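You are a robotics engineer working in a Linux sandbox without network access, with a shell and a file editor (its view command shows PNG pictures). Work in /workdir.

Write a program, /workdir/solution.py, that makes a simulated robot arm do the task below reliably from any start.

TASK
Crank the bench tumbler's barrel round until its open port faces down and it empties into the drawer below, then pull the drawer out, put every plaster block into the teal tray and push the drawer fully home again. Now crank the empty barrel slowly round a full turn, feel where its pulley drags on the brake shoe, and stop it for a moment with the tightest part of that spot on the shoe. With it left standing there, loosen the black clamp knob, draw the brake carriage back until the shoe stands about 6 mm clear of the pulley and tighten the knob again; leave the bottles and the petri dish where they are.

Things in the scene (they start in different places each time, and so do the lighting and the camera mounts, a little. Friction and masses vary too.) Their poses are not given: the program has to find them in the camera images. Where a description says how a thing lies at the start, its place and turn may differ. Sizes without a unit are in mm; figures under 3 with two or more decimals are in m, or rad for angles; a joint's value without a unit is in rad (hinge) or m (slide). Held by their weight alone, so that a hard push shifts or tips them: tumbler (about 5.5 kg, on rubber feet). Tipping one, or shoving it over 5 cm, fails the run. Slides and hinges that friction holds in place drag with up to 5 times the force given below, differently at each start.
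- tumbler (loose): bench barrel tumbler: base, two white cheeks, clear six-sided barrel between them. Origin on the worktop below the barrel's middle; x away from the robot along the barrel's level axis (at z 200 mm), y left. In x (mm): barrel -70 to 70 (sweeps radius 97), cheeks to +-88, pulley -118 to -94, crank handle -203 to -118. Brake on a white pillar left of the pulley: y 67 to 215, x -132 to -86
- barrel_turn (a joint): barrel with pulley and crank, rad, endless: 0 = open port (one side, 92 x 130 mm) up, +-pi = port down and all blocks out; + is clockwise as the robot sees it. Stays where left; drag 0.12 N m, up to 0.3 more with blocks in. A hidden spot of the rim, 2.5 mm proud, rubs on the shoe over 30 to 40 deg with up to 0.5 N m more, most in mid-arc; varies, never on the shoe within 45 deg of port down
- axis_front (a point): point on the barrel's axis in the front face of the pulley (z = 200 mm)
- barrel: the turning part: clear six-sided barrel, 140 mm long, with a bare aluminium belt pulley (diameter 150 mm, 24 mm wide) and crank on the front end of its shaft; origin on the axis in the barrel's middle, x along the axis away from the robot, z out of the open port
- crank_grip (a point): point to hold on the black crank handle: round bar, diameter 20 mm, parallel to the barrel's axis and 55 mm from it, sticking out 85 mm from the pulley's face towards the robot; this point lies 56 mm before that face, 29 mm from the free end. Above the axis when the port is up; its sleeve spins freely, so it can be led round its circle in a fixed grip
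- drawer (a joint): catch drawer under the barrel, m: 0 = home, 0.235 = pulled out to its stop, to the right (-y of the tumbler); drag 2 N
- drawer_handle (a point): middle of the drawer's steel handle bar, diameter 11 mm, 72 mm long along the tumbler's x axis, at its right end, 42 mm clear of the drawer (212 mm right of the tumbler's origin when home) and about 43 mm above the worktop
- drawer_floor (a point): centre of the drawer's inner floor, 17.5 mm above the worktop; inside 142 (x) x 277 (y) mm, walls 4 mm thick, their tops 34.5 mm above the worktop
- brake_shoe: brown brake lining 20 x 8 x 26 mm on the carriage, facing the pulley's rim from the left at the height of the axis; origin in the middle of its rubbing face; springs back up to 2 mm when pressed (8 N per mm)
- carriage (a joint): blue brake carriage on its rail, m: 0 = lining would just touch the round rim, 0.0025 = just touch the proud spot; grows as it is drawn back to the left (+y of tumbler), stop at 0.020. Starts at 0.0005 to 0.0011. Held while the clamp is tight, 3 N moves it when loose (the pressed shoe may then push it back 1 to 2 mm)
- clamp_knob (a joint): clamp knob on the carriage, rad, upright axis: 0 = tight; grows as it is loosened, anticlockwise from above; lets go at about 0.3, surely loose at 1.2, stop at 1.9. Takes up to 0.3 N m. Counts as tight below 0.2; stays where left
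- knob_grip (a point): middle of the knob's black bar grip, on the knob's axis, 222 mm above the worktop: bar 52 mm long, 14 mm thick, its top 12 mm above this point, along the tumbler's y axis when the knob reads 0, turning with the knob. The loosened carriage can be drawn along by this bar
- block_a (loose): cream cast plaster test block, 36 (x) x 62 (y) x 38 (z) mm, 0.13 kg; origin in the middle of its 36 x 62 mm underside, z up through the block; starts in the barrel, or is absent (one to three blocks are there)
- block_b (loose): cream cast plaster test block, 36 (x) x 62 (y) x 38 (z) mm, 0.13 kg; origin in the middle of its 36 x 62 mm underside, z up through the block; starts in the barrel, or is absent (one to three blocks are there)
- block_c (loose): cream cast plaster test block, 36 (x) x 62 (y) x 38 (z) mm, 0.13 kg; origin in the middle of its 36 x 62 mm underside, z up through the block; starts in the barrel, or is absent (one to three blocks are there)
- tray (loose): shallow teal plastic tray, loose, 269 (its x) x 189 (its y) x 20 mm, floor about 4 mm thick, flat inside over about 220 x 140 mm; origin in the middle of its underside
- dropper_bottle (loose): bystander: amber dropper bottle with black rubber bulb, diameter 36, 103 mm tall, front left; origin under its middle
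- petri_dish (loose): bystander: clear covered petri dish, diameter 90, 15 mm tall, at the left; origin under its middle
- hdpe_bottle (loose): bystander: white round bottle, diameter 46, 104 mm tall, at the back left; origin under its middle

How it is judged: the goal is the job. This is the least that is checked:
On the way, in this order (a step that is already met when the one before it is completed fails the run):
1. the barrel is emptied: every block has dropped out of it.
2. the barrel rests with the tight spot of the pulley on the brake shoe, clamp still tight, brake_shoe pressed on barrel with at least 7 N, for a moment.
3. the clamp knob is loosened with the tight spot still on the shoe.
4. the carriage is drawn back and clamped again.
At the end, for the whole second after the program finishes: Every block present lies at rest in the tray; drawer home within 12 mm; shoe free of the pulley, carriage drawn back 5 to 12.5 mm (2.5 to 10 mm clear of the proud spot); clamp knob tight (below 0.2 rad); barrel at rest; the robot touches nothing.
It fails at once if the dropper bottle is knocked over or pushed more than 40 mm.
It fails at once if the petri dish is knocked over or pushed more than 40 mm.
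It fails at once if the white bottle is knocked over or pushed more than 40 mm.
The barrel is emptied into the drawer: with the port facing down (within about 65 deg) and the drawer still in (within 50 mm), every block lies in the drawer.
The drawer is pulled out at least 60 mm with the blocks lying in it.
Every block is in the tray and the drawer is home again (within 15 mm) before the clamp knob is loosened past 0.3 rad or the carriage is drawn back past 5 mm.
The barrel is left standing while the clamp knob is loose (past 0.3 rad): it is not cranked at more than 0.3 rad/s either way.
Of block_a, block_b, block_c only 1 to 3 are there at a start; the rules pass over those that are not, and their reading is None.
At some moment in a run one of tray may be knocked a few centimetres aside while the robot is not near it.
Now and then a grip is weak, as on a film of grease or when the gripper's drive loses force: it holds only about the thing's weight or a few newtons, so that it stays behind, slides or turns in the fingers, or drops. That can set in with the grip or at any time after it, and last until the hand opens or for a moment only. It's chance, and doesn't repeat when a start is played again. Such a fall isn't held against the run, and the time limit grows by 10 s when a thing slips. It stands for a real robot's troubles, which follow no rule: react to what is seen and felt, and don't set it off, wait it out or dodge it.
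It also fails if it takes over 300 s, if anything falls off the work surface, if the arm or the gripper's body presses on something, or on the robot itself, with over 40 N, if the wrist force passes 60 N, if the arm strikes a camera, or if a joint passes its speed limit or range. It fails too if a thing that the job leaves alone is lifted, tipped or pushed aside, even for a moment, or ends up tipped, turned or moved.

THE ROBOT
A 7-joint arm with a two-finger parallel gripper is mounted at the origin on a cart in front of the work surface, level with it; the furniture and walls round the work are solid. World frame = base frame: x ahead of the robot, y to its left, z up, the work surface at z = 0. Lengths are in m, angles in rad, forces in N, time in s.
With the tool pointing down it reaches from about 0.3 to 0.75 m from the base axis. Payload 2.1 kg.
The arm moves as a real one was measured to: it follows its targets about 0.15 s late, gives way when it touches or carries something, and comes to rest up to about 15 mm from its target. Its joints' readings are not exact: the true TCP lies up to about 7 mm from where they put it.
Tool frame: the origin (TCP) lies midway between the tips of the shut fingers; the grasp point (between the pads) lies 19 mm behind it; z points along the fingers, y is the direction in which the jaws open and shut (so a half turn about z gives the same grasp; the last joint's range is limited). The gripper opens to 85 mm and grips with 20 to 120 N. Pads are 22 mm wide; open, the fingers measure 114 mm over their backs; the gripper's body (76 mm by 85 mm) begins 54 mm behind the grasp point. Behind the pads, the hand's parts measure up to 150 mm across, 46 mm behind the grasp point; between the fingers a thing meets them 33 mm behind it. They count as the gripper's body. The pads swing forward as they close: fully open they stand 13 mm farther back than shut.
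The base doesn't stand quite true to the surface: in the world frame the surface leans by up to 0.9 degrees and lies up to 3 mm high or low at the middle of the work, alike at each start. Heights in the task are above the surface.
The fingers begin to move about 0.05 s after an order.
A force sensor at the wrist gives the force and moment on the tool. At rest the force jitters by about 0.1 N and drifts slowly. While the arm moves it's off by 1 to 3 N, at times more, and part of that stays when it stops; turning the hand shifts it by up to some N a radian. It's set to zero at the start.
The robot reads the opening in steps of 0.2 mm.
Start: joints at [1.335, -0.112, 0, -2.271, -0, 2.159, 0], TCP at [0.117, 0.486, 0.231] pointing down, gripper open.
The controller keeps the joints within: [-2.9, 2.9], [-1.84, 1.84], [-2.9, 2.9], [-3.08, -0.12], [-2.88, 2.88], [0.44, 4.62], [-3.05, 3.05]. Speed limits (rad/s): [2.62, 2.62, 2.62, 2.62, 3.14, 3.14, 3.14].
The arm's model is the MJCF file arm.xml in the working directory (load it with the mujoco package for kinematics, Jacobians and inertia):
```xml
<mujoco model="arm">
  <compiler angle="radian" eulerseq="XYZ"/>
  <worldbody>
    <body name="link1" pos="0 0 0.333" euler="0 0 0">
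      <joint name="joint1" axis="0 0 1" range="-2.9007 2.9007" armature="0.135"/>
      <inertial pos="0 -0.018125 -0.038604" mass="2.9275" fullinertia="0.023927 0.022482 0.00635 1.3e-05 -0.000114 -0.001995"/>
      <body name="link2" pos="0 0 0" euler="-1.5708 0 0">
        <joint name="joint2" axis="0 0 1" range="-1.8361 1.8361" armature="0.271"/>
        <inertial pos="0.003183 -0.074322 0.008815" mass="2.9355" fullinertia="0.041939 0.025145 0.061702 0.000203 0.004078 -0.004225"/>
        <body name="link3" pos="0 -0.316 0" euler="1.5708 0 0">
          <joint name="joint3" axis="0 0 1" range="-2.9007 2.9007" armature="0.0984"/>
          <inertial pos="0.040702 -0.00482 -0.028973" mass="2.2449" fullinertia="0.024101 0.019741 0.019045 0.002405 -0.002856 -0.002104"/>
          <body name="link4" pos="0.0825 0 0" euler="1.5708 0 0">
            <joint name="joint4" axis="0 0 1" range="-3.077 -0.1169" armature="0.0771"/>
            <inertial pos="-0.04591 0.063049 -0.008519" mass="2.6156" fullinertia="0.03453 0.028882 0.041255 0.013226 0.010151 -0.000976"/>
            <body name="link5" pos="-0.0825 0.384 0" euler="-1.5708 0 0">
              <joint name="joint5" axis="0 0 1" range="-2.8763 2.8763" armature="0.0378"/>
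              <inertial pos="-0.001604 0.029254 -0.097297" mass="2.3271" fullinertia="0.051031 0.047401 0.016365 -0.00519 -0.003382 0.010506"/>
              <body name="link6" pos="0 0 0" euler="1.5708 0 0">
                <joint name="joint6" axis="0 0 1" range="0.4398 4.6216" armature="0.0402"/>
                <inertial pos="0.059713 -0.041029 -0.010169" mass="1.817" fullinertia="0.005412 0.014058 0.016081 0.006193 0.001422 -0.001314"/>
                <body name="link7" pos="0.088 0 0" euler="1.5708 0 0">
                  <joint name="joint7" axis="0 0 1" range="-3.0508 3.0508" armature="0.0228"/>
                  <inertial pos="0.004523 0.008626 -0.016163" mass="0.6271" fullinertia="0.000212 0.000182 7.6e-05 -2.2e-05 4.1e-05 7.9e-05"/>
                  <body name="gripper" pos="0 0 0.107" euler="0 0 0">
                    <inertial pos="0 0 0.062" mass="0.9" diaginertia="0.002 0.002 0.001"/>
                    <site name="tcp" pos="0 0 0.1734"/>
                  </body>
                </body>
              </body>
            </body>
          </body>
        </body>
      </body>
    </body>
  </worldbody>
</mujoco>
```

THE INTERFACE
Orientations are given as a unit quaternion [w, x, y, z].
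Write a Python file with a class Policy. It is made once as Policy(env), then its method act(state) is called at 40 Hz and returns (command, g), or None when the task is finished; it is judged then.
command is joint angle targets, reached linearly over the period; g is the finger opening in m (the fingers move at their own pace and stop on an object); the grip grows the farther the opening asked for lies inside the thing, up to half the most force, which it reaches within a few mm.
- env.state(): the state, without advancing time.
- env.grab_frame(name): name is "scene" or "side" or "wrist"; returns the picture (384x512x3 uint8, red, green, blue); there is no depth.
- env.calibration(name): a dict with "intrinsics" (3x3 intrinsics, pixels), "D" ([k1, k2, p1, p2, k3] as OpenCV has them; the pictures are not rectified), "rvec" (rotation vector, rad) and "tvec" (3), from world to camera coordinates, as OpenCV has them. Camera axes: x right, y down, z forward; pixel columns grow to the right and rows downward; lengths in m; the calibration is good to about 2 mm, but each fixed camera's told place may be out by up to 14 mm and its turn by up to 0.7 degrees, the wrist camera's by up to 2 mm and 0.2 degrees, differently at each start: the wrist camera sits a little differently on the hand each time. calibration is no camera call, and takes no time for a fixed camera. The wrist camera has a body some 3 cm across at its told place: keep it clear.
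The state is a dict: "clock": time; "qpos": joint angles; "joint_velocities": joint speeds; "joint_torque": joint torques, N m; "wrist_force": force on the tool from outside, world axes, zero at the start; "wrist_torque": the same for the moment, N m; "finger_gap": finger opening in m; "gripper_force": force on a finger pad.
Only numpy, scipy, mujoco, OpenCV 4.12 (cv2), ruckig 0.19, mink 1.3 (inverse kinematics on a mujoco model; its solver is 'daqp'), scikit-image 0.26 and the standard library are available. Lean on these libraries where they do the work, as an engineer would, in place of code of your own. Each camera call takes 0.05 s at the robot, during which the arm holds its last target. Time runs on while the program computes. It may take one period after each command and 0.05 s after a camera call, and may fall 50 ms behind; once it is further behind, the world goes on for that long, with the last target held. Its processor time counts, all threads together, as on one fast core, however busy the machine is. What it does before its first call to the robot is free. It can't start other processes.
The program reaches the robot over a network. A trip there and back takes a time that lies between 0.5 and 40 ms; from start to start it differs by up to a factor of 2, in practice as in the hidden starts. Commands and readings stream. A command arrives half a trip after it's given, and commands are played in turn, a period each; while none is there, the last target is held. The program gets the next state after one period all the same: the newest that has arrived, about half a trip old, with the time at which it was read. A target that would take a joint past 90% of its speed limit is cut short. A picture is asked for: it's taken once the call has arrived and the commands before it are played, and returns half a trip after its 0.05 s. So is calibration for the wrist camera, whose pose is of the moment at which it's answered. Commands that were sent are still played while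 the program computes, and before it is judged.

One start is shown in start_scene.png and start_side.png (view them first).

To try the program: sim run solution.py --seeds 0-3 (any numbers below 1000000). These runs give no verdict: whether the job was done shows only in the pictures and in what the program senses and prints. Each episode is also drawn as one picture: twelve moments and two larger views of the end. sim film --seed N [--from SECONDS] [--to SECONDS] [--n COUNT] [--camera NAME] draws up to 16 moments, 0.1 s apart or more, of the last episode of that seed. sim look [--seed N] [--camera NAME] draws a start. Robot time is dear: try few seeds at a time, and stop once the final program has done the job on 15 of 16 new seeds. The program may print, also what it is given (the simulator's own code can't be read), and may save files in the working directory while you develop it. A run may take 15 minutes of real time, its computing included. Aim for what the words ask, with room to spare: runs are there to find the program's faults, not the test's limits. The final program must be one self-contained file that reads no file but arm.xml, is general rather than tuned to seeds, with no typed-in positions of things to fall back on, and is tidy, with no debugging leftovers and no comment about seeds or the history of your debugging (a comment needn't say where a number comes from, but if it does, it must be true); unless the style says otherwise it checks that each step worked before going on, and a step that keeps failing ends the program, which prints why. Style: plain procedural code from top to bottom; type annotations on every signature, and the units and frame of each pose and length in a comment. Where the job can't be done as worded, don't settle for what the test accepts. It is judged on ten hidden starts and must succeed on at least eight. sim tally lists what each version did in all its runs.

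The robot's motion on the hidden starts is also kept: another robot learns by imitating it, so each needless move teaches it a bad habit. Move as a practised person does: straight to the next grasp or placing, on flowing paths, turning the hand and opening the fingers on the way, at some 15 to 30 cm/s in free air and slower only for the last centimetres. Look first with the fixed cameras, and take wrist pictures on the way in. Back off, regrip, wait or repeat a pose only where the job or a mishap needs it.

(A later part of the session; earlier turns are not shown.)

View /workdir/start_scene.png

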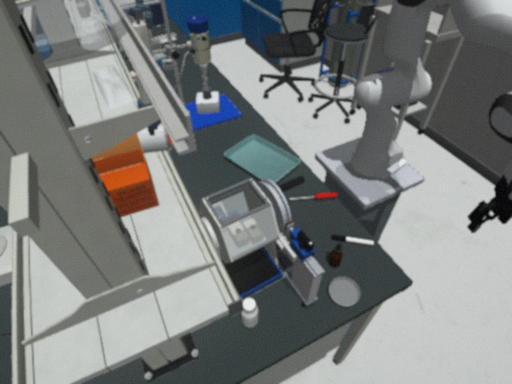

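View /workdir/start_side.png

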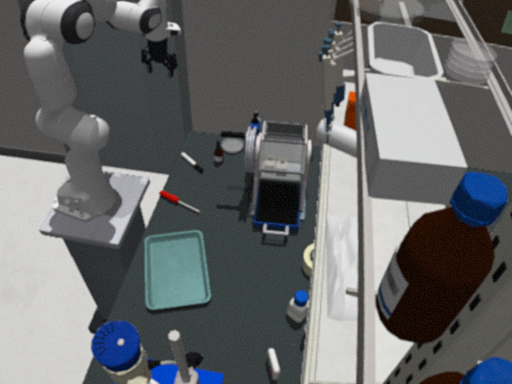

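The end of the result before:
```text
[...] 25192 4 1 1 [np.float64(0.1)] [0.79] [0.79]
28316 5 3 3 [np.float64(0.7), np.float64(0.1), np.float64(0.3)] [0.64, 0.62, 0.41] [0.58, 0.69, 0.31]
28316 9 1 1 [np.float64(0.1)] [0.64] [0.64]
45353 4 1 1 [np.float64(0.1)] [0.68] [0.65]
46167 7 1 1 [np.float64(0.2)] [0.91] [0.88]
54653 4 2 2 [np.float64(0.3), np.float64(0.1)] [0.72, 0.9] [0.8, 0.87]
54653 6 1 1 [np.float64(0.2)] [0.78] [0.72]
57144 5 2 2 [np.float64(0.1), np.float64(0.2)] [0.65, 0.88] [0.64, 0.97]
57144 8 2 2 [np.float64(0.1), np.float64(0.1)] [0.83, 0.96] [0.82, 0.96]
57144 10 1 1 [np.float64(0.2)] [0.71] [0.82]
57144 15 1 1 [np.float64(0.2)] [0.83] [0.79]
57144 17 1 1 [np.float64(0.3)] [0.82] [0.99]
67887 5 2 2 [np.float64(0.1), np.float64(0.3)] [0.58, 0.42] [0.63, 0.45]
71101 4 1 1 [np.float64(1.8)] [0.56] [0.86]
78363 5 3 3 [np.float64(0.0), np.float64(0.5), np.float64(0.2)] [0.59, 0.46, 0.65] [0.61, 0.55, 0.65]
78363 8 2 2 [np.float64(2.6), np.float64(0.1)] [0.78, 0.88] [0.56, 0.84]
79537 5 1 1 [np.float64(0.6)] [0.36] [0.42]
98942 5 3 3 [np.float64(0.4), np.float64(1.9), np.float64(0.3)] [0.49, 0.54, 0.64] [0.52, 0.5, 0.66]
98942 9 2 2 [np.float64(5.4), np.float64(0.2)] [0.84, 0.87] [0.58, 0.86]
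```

```bash
cd /workdir && awk 'length>120{print FILENAME": "FNR": "$0}' solution.py; md5sum solution.py; sim run solution.py --seeds 300-303
```

```text
cc5e26c740d29e64eb4667e4177cf469  solution.py
seed 300: ran (67.61 s, 0.53 s of it while the program computed)
  peaks (forces smoothed over 0.04 s; joint_speed as a share of its limit): {'wrist_N': 14.2, 'joint_speed': 0.56}
  printed:
    Done: the shoe stands 5.9 mm clear and the knob reads -0.01 rad.
seed 301: ran (60.7 s, 0.35 s of it while the program computed)
  peaks (forces smoothed over 0.04 s; joint_speed as a share of its limit): {'wrist_N': 18.66, 'joint_speed': 0.57}
  printed:
    Done: the shoe stands 5.7 mm clear and the knob reads -0.01 rad.
seed 302: ran (66.51 s, 0.48 s of it while the program computed)
  peaks (forces smoothed over 0.04 s; joint_speed as a share of its limit): {'wrist_N': 16.59, 'joint_speed': 0.58}
  printed:
    Done: the shoe stands 6.0 mm clear and the knob reads -0.01 rad.
seed 303: ran (56.14 s, 0.35 s of it while the program computed)
  peaks (forces smoothed over 0.04 s; joint_speed as a share of its limit): {'wrist_N': 24.12, 'joint_speed': 0.57}
  printed:
    Done: the shoe stands 5.3 mm clear and the knob reads -0.01 rad.
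seed 300 drawn, picture: /workdir/pics/film_43_300.png
seed 301 drawn, picture: /workdir/pics/film_43_301.png
seed 302 drawn, picture: /workdir/pics/film_43_302.png
seed 303 drawn, picture: /workdir/pics/film_43_303.png
4 run
```

```bash
cd /workdir && cat > dev/ends.py <<'E'
import sys,glob,subprocess,cv2,numpy as np,os
rows=[]
for s in sys.argv[1:]:
    f=max(glob.glob('/workdir/pics/film_*_%s.png'%s),key=os.path.getmtime); im=cv2.imread(f)
    out=subprocess.run(['sim','look','--seed',s,'--camera','side'],capture_output=True,text=True,cwd='/workdir').stdout.split()[-1]
    st=cv2.resize(cv2.imread(out),(600,450)); end=im[675:1125,600:1200]; wr=im[675:1125,:600]
    c=lambda x:cv2.resize(x[130:410,130:420],None,fx=450/280,fy=450/280,interpolation=cv2.INTER_CUBIC)
    rows.append(cv2.putText(np.hstack([c(st),c(end),wr]),s,(5,25),0,.8,(0,255,255),2))
cv2.imwrite('/tmp/e.png',np.vstack(rows))
E
python dev/ends.py 300 301 302 303
```

View /tmp/e.png

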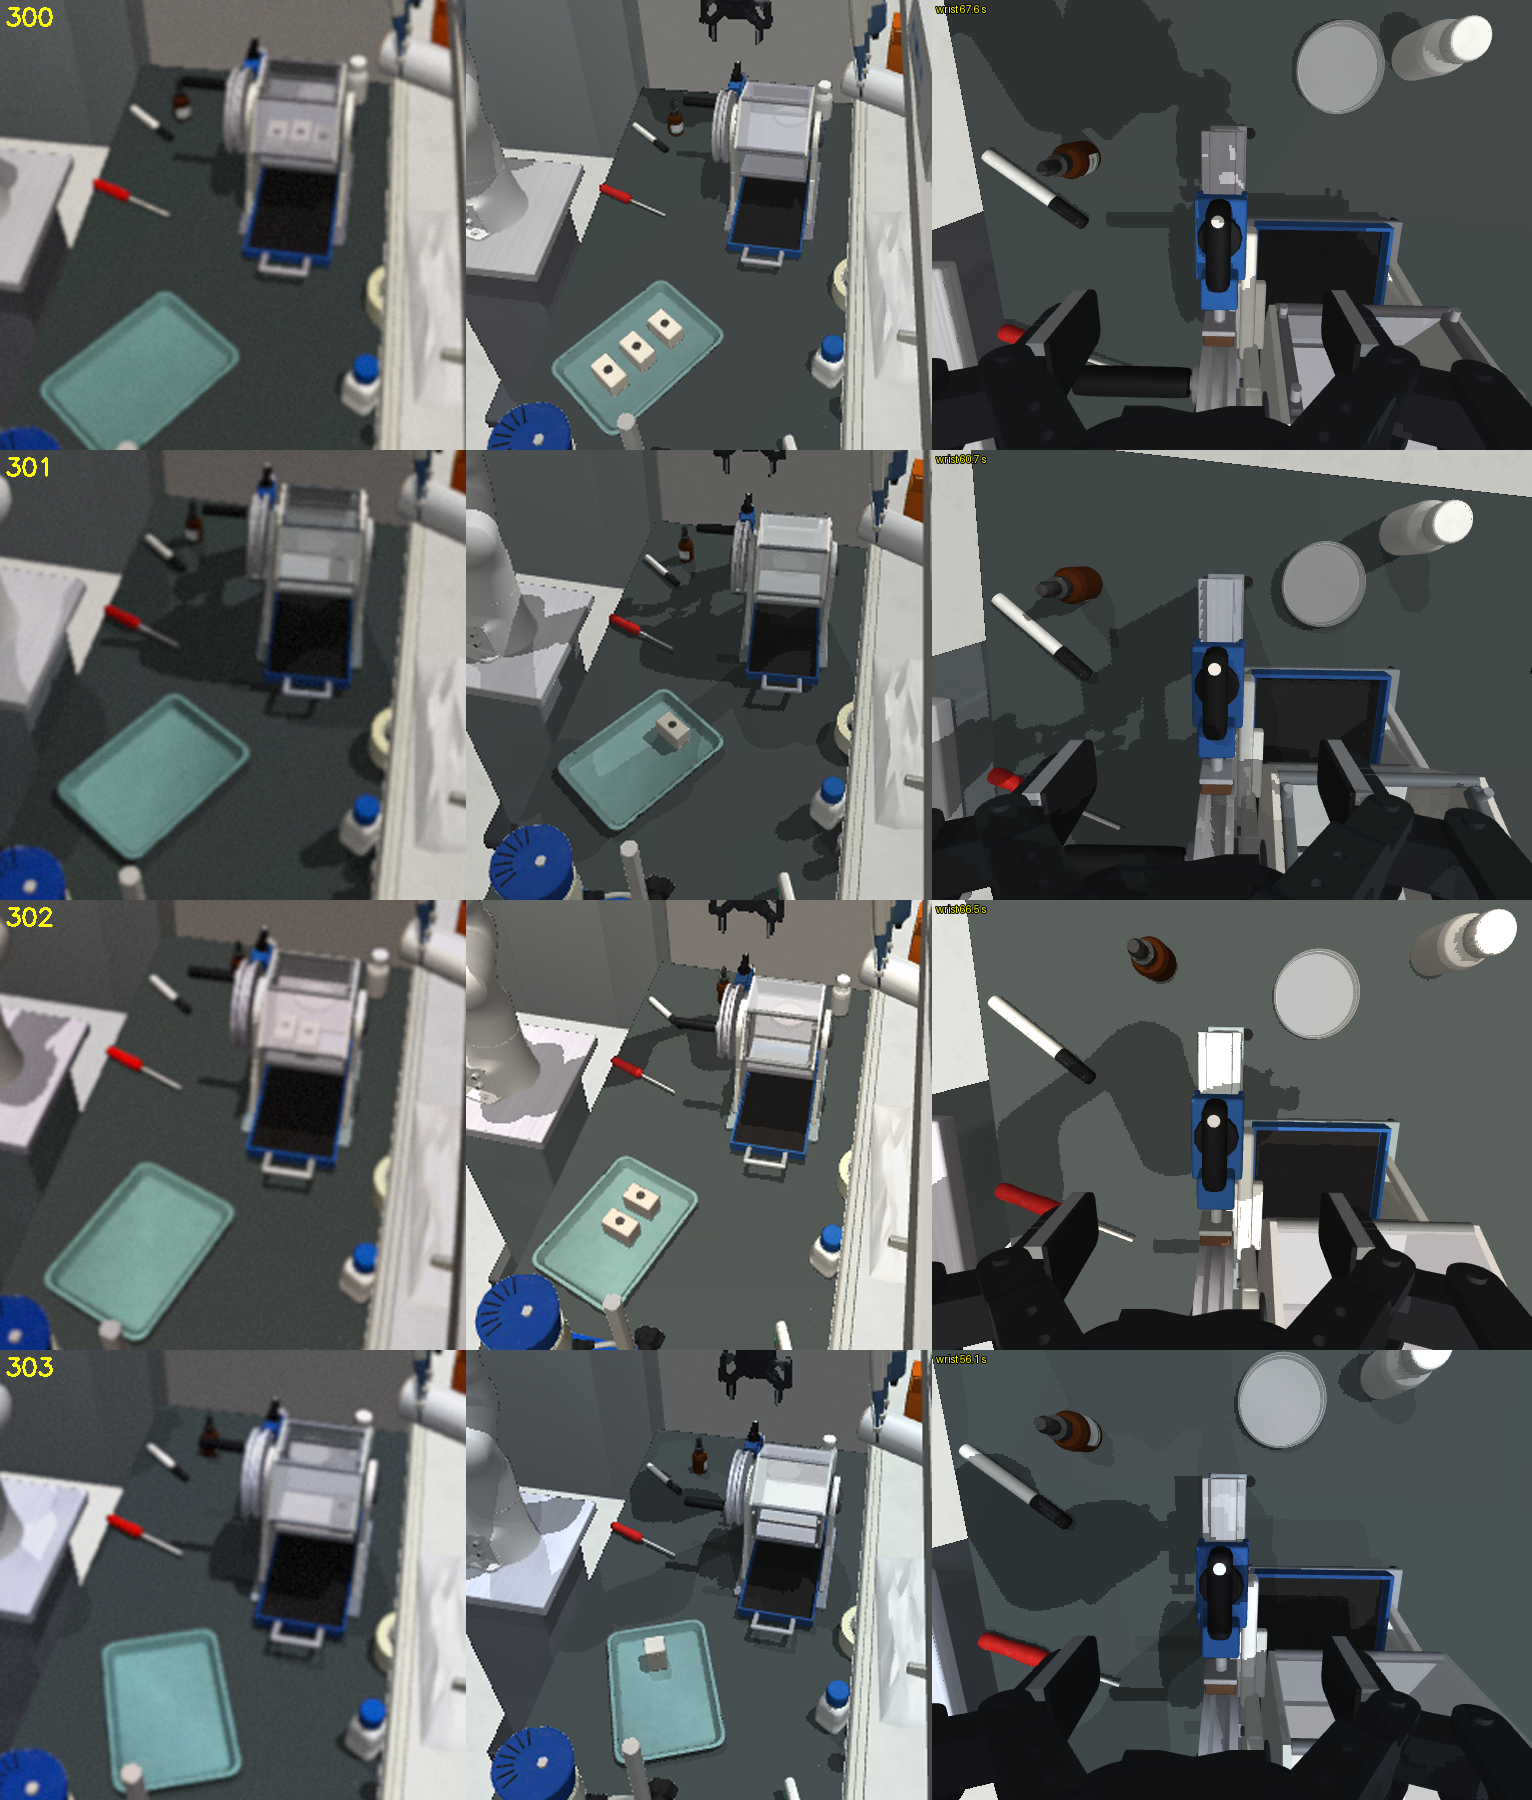

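```bash
cd /workdir && sim run solution.py --seeds 304-307 && python dev/ends.py 304 305 306 307
```

View /tmp/e.png

```text
seed 304: ran (71.72 s, 0.63 s of it while the program computed)
  peaks (forces smoothed over 0.04 s; joint_speed as a share of its limit): {'wrist_N': 19.63, 'joint_speed': 0.57}
  printed:
    Done: the shoe stands 6.6 mm clear and the knob reads -0.01 rad.
seed 305: ran (59.99 s, 0.33 s of it while the program computed)
  peaks (forces smoothed over 0.04 s; joint_speed as a share of its limit): {'wrist_N': 17.91, 'joint_speed': 0.59}
  printed:
    Done: the shoe stands 6.5 mm clear and the knob reads -0.01 rad.
seed 306: ran (61.75 s, 0.48 s of it while the program computed)
  peaks (forces smoothed over 0.04 s; joint_speed as a share of its limit): {'wrist_N': 17.06, 'joint_speed': 0.56}
  printed:
    Done: the shoe stands 5.7 mm clear and the knob reads -0.01 rad.
seed 307: ran (67.26 s, 0.71 s of it while the program computed)
  peaks (forces smoothed over 0.04 s; joint_speed as a share of its limit): {'wrist_N': 20.39, 'joint_speed': 0.57}
  printed:
    Done: the shoe stands 5.9 mm clear and the knob reads -0.01 rad.
seed 304 drawn, picture: /workdir/pics/film_47_304.png
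seed 305 drawn, picture: /workdir/pics/film_47_305.png
seed 306 drawn, picture: /workdir/pics/film_47_306.png
seed 307 drawn, picture: /workdir/pics/film_47_307.png
4 run
```

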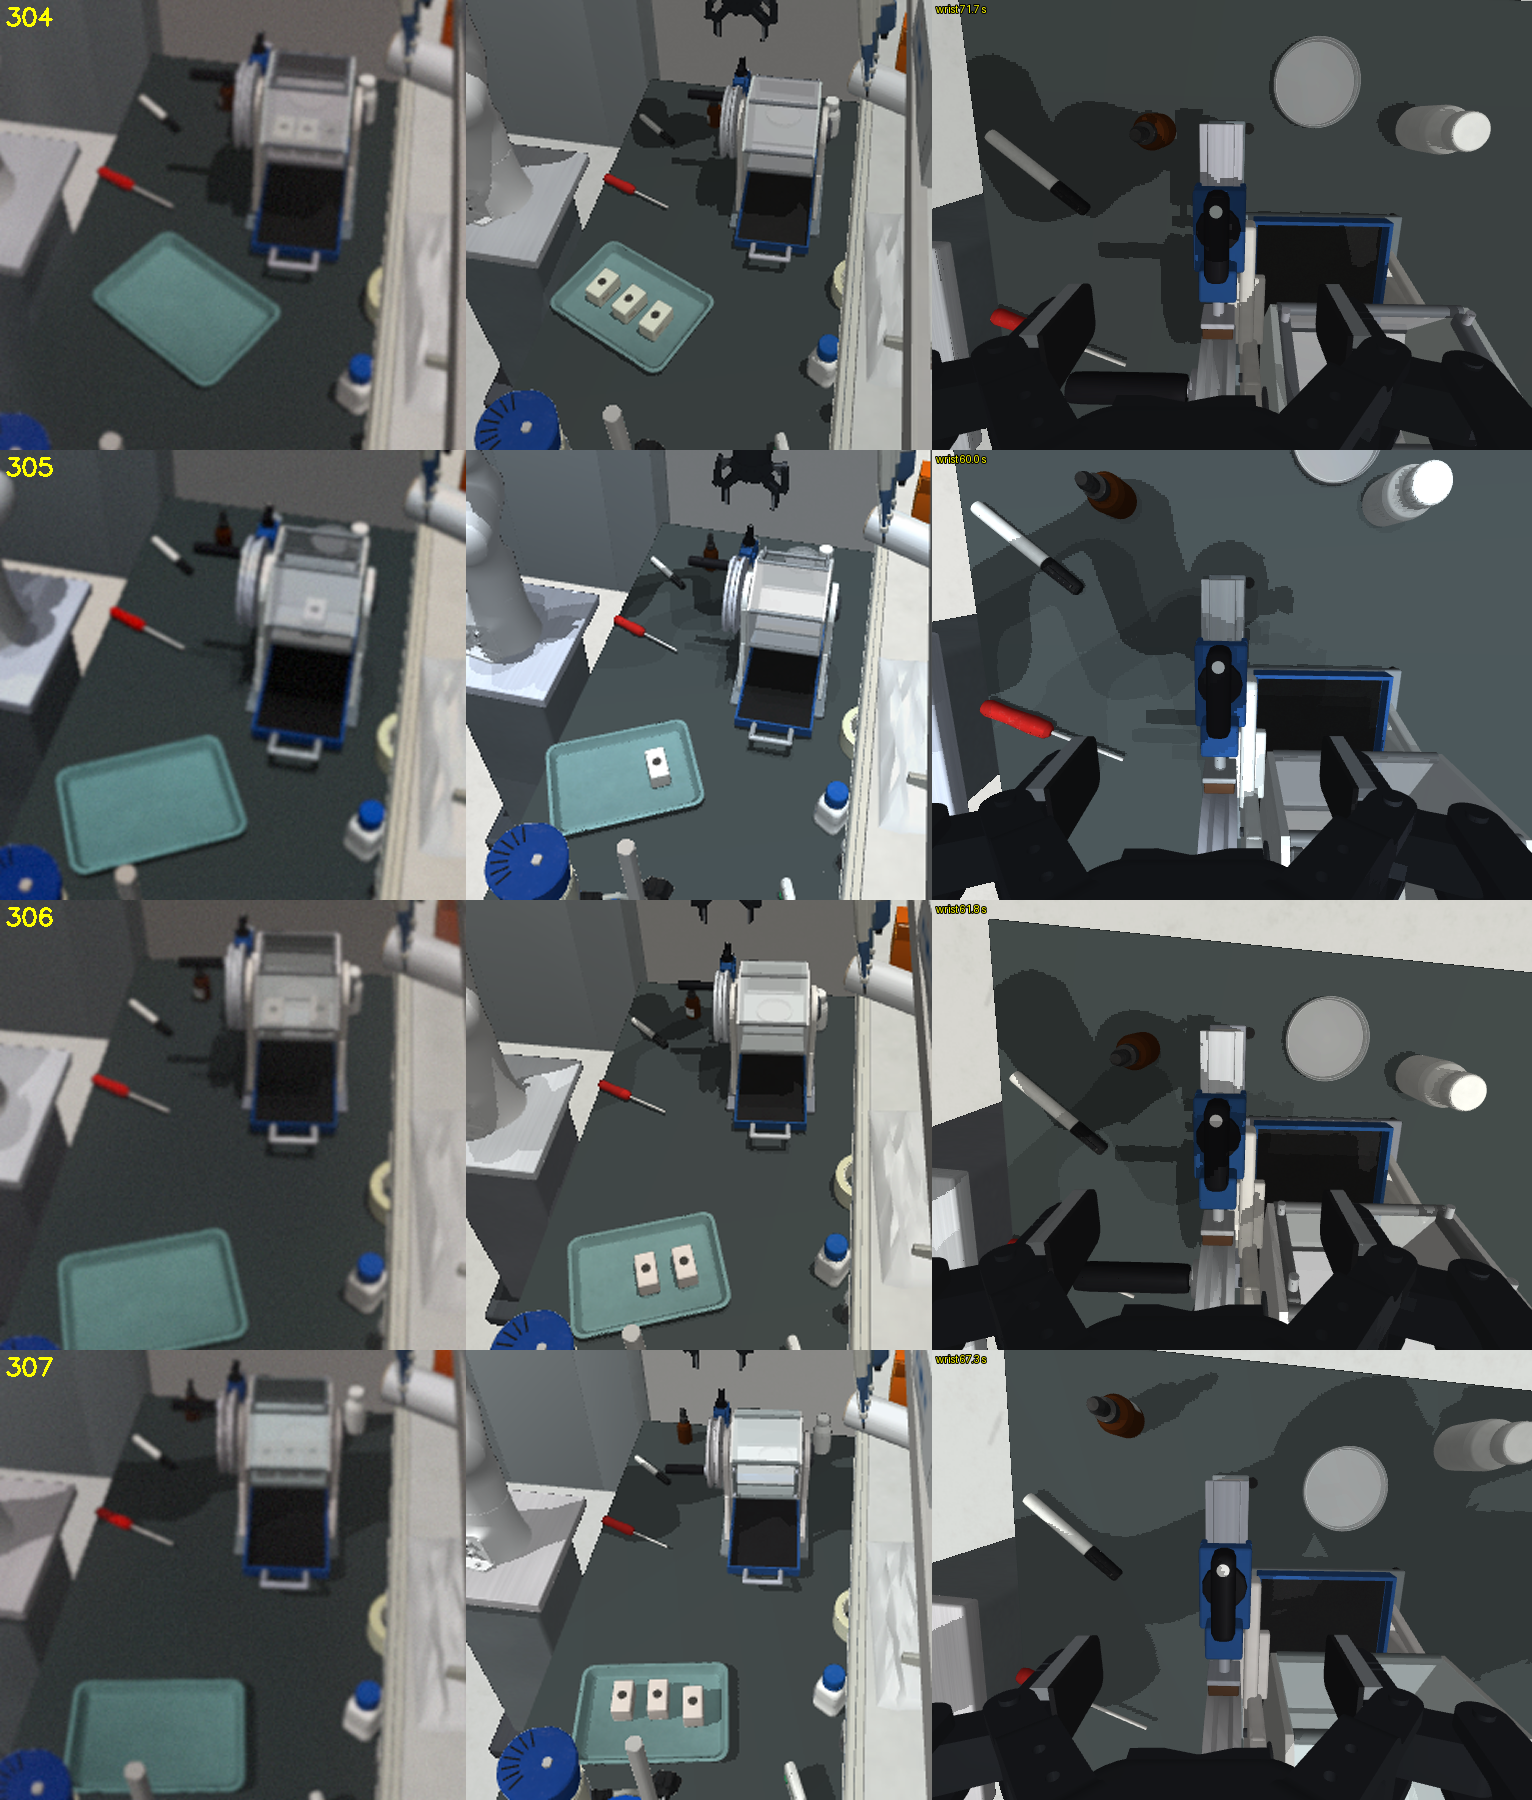

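```bash
cd /workdir && sim run solution.py --seeds 308-311 && python dev/ends.py 308 309 310 311
```

View /tmp/e.png

```text
seed 308: ran (69.74 s, 0.42 s of it while the program computed)
  peaks (forces smoothed over 0.04 s; joint_speed as a share of its limit): {'wrist_N': 23.92, 'joint_speed': 0.57}
  printed:
    Done: the shoe stands 6.6 mm clear and the knob reads -0.00 rad.
seed 309: ran (66.92 s, 0.39 s of it while the program computed)
  peaks (forces smoothed over 0.04 s; joint_speed as a share of its limit): {'wrist_N': 23.3, 'joint_speed': 0.57}
  printed:
    A block was missed or slipped out of the fingers.
    A block was missed or slipped out of the fingers.
    Done: the shoe stands 5.7 mm clear and the knob reads -0.01 rad.
seed 310: ran (63.5 s, 0.43 s of it while the program computed)
  peaks (forces smoothed over 0.04 s; joint_speed as a share of its limit): {'wrist_N': 19.64, 'joint_speed': 0.56}
  printed:
    Done: the shoe stands 6.4 mm clear and the knob reads -0.01 rad.
seed 311: ran (61.71 s, 0.42 s of it while the program computed)
  peaks (forces smoothed over 0.04 s; joint_speed as a share of its limit): {'wrist_N': 17.35, 'joint_speed': 0.57}
  printed:
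    Done: the shoe stands 5.8 mm clear and the knob reads -0.00 rad.
seed 308 drawn, picture: /workdir/pics/film_51_308.png
seed 309 drawn, picture: /workdir/pics/film_51_309.png
seed 310 drawn, picture: /workdir/pics/film_51_310.png
seed 311 drawn, picture: /workdir/pics/film_51_311.png
4 run
```

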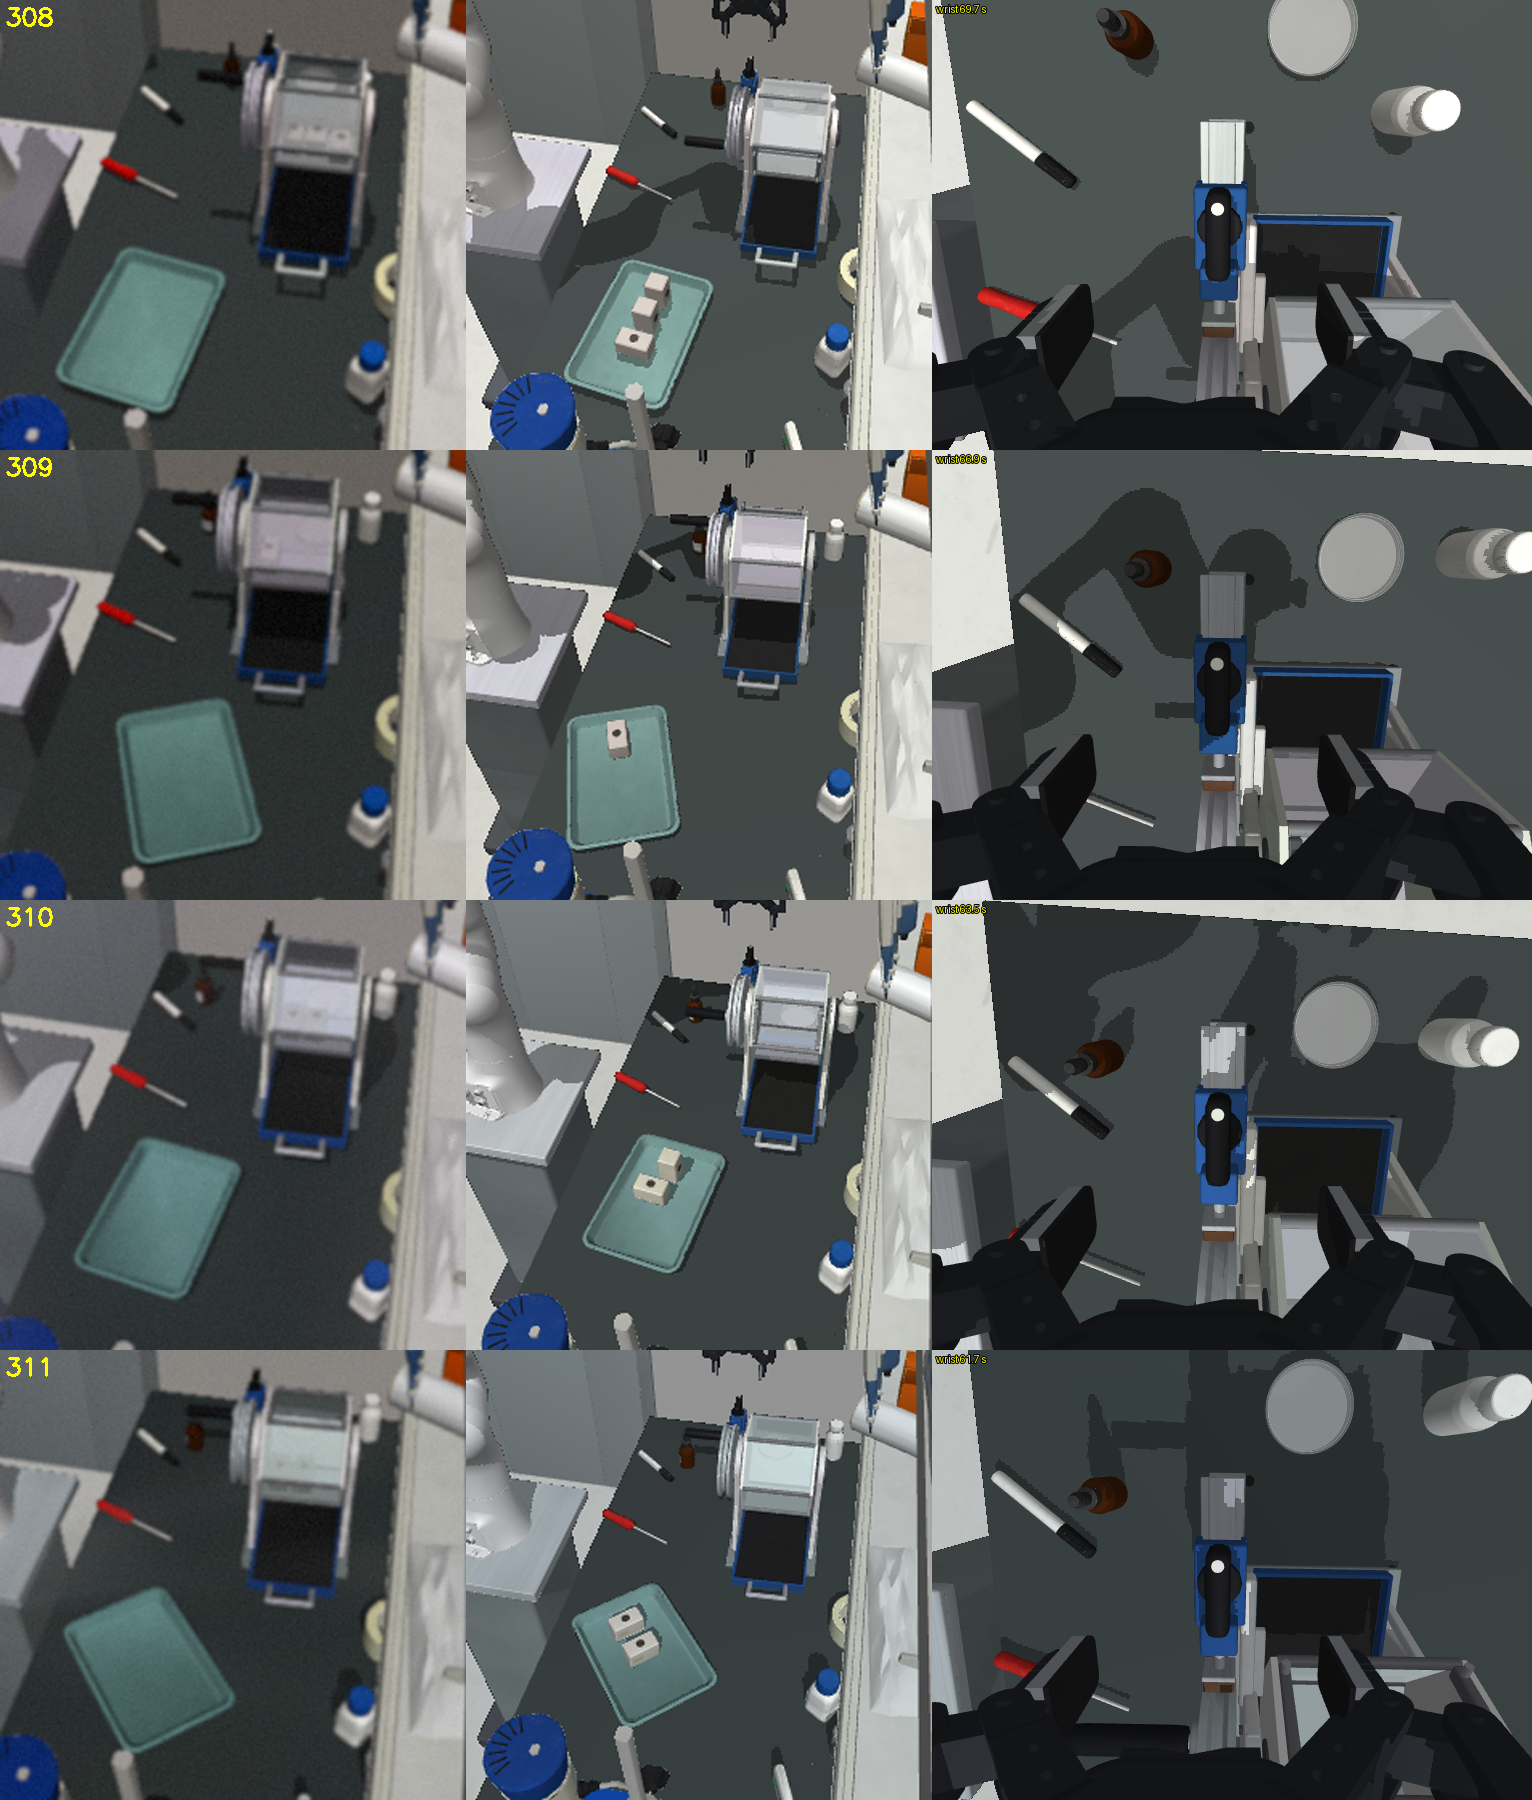

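```bash
cd /workdir && sim film --seed 309 --from 19 --to 31 --n 16 --camera wrist
```

```text
picture: /workdir/pics/part_3_309.png
```

View /workdir/pics/part_3_309.png

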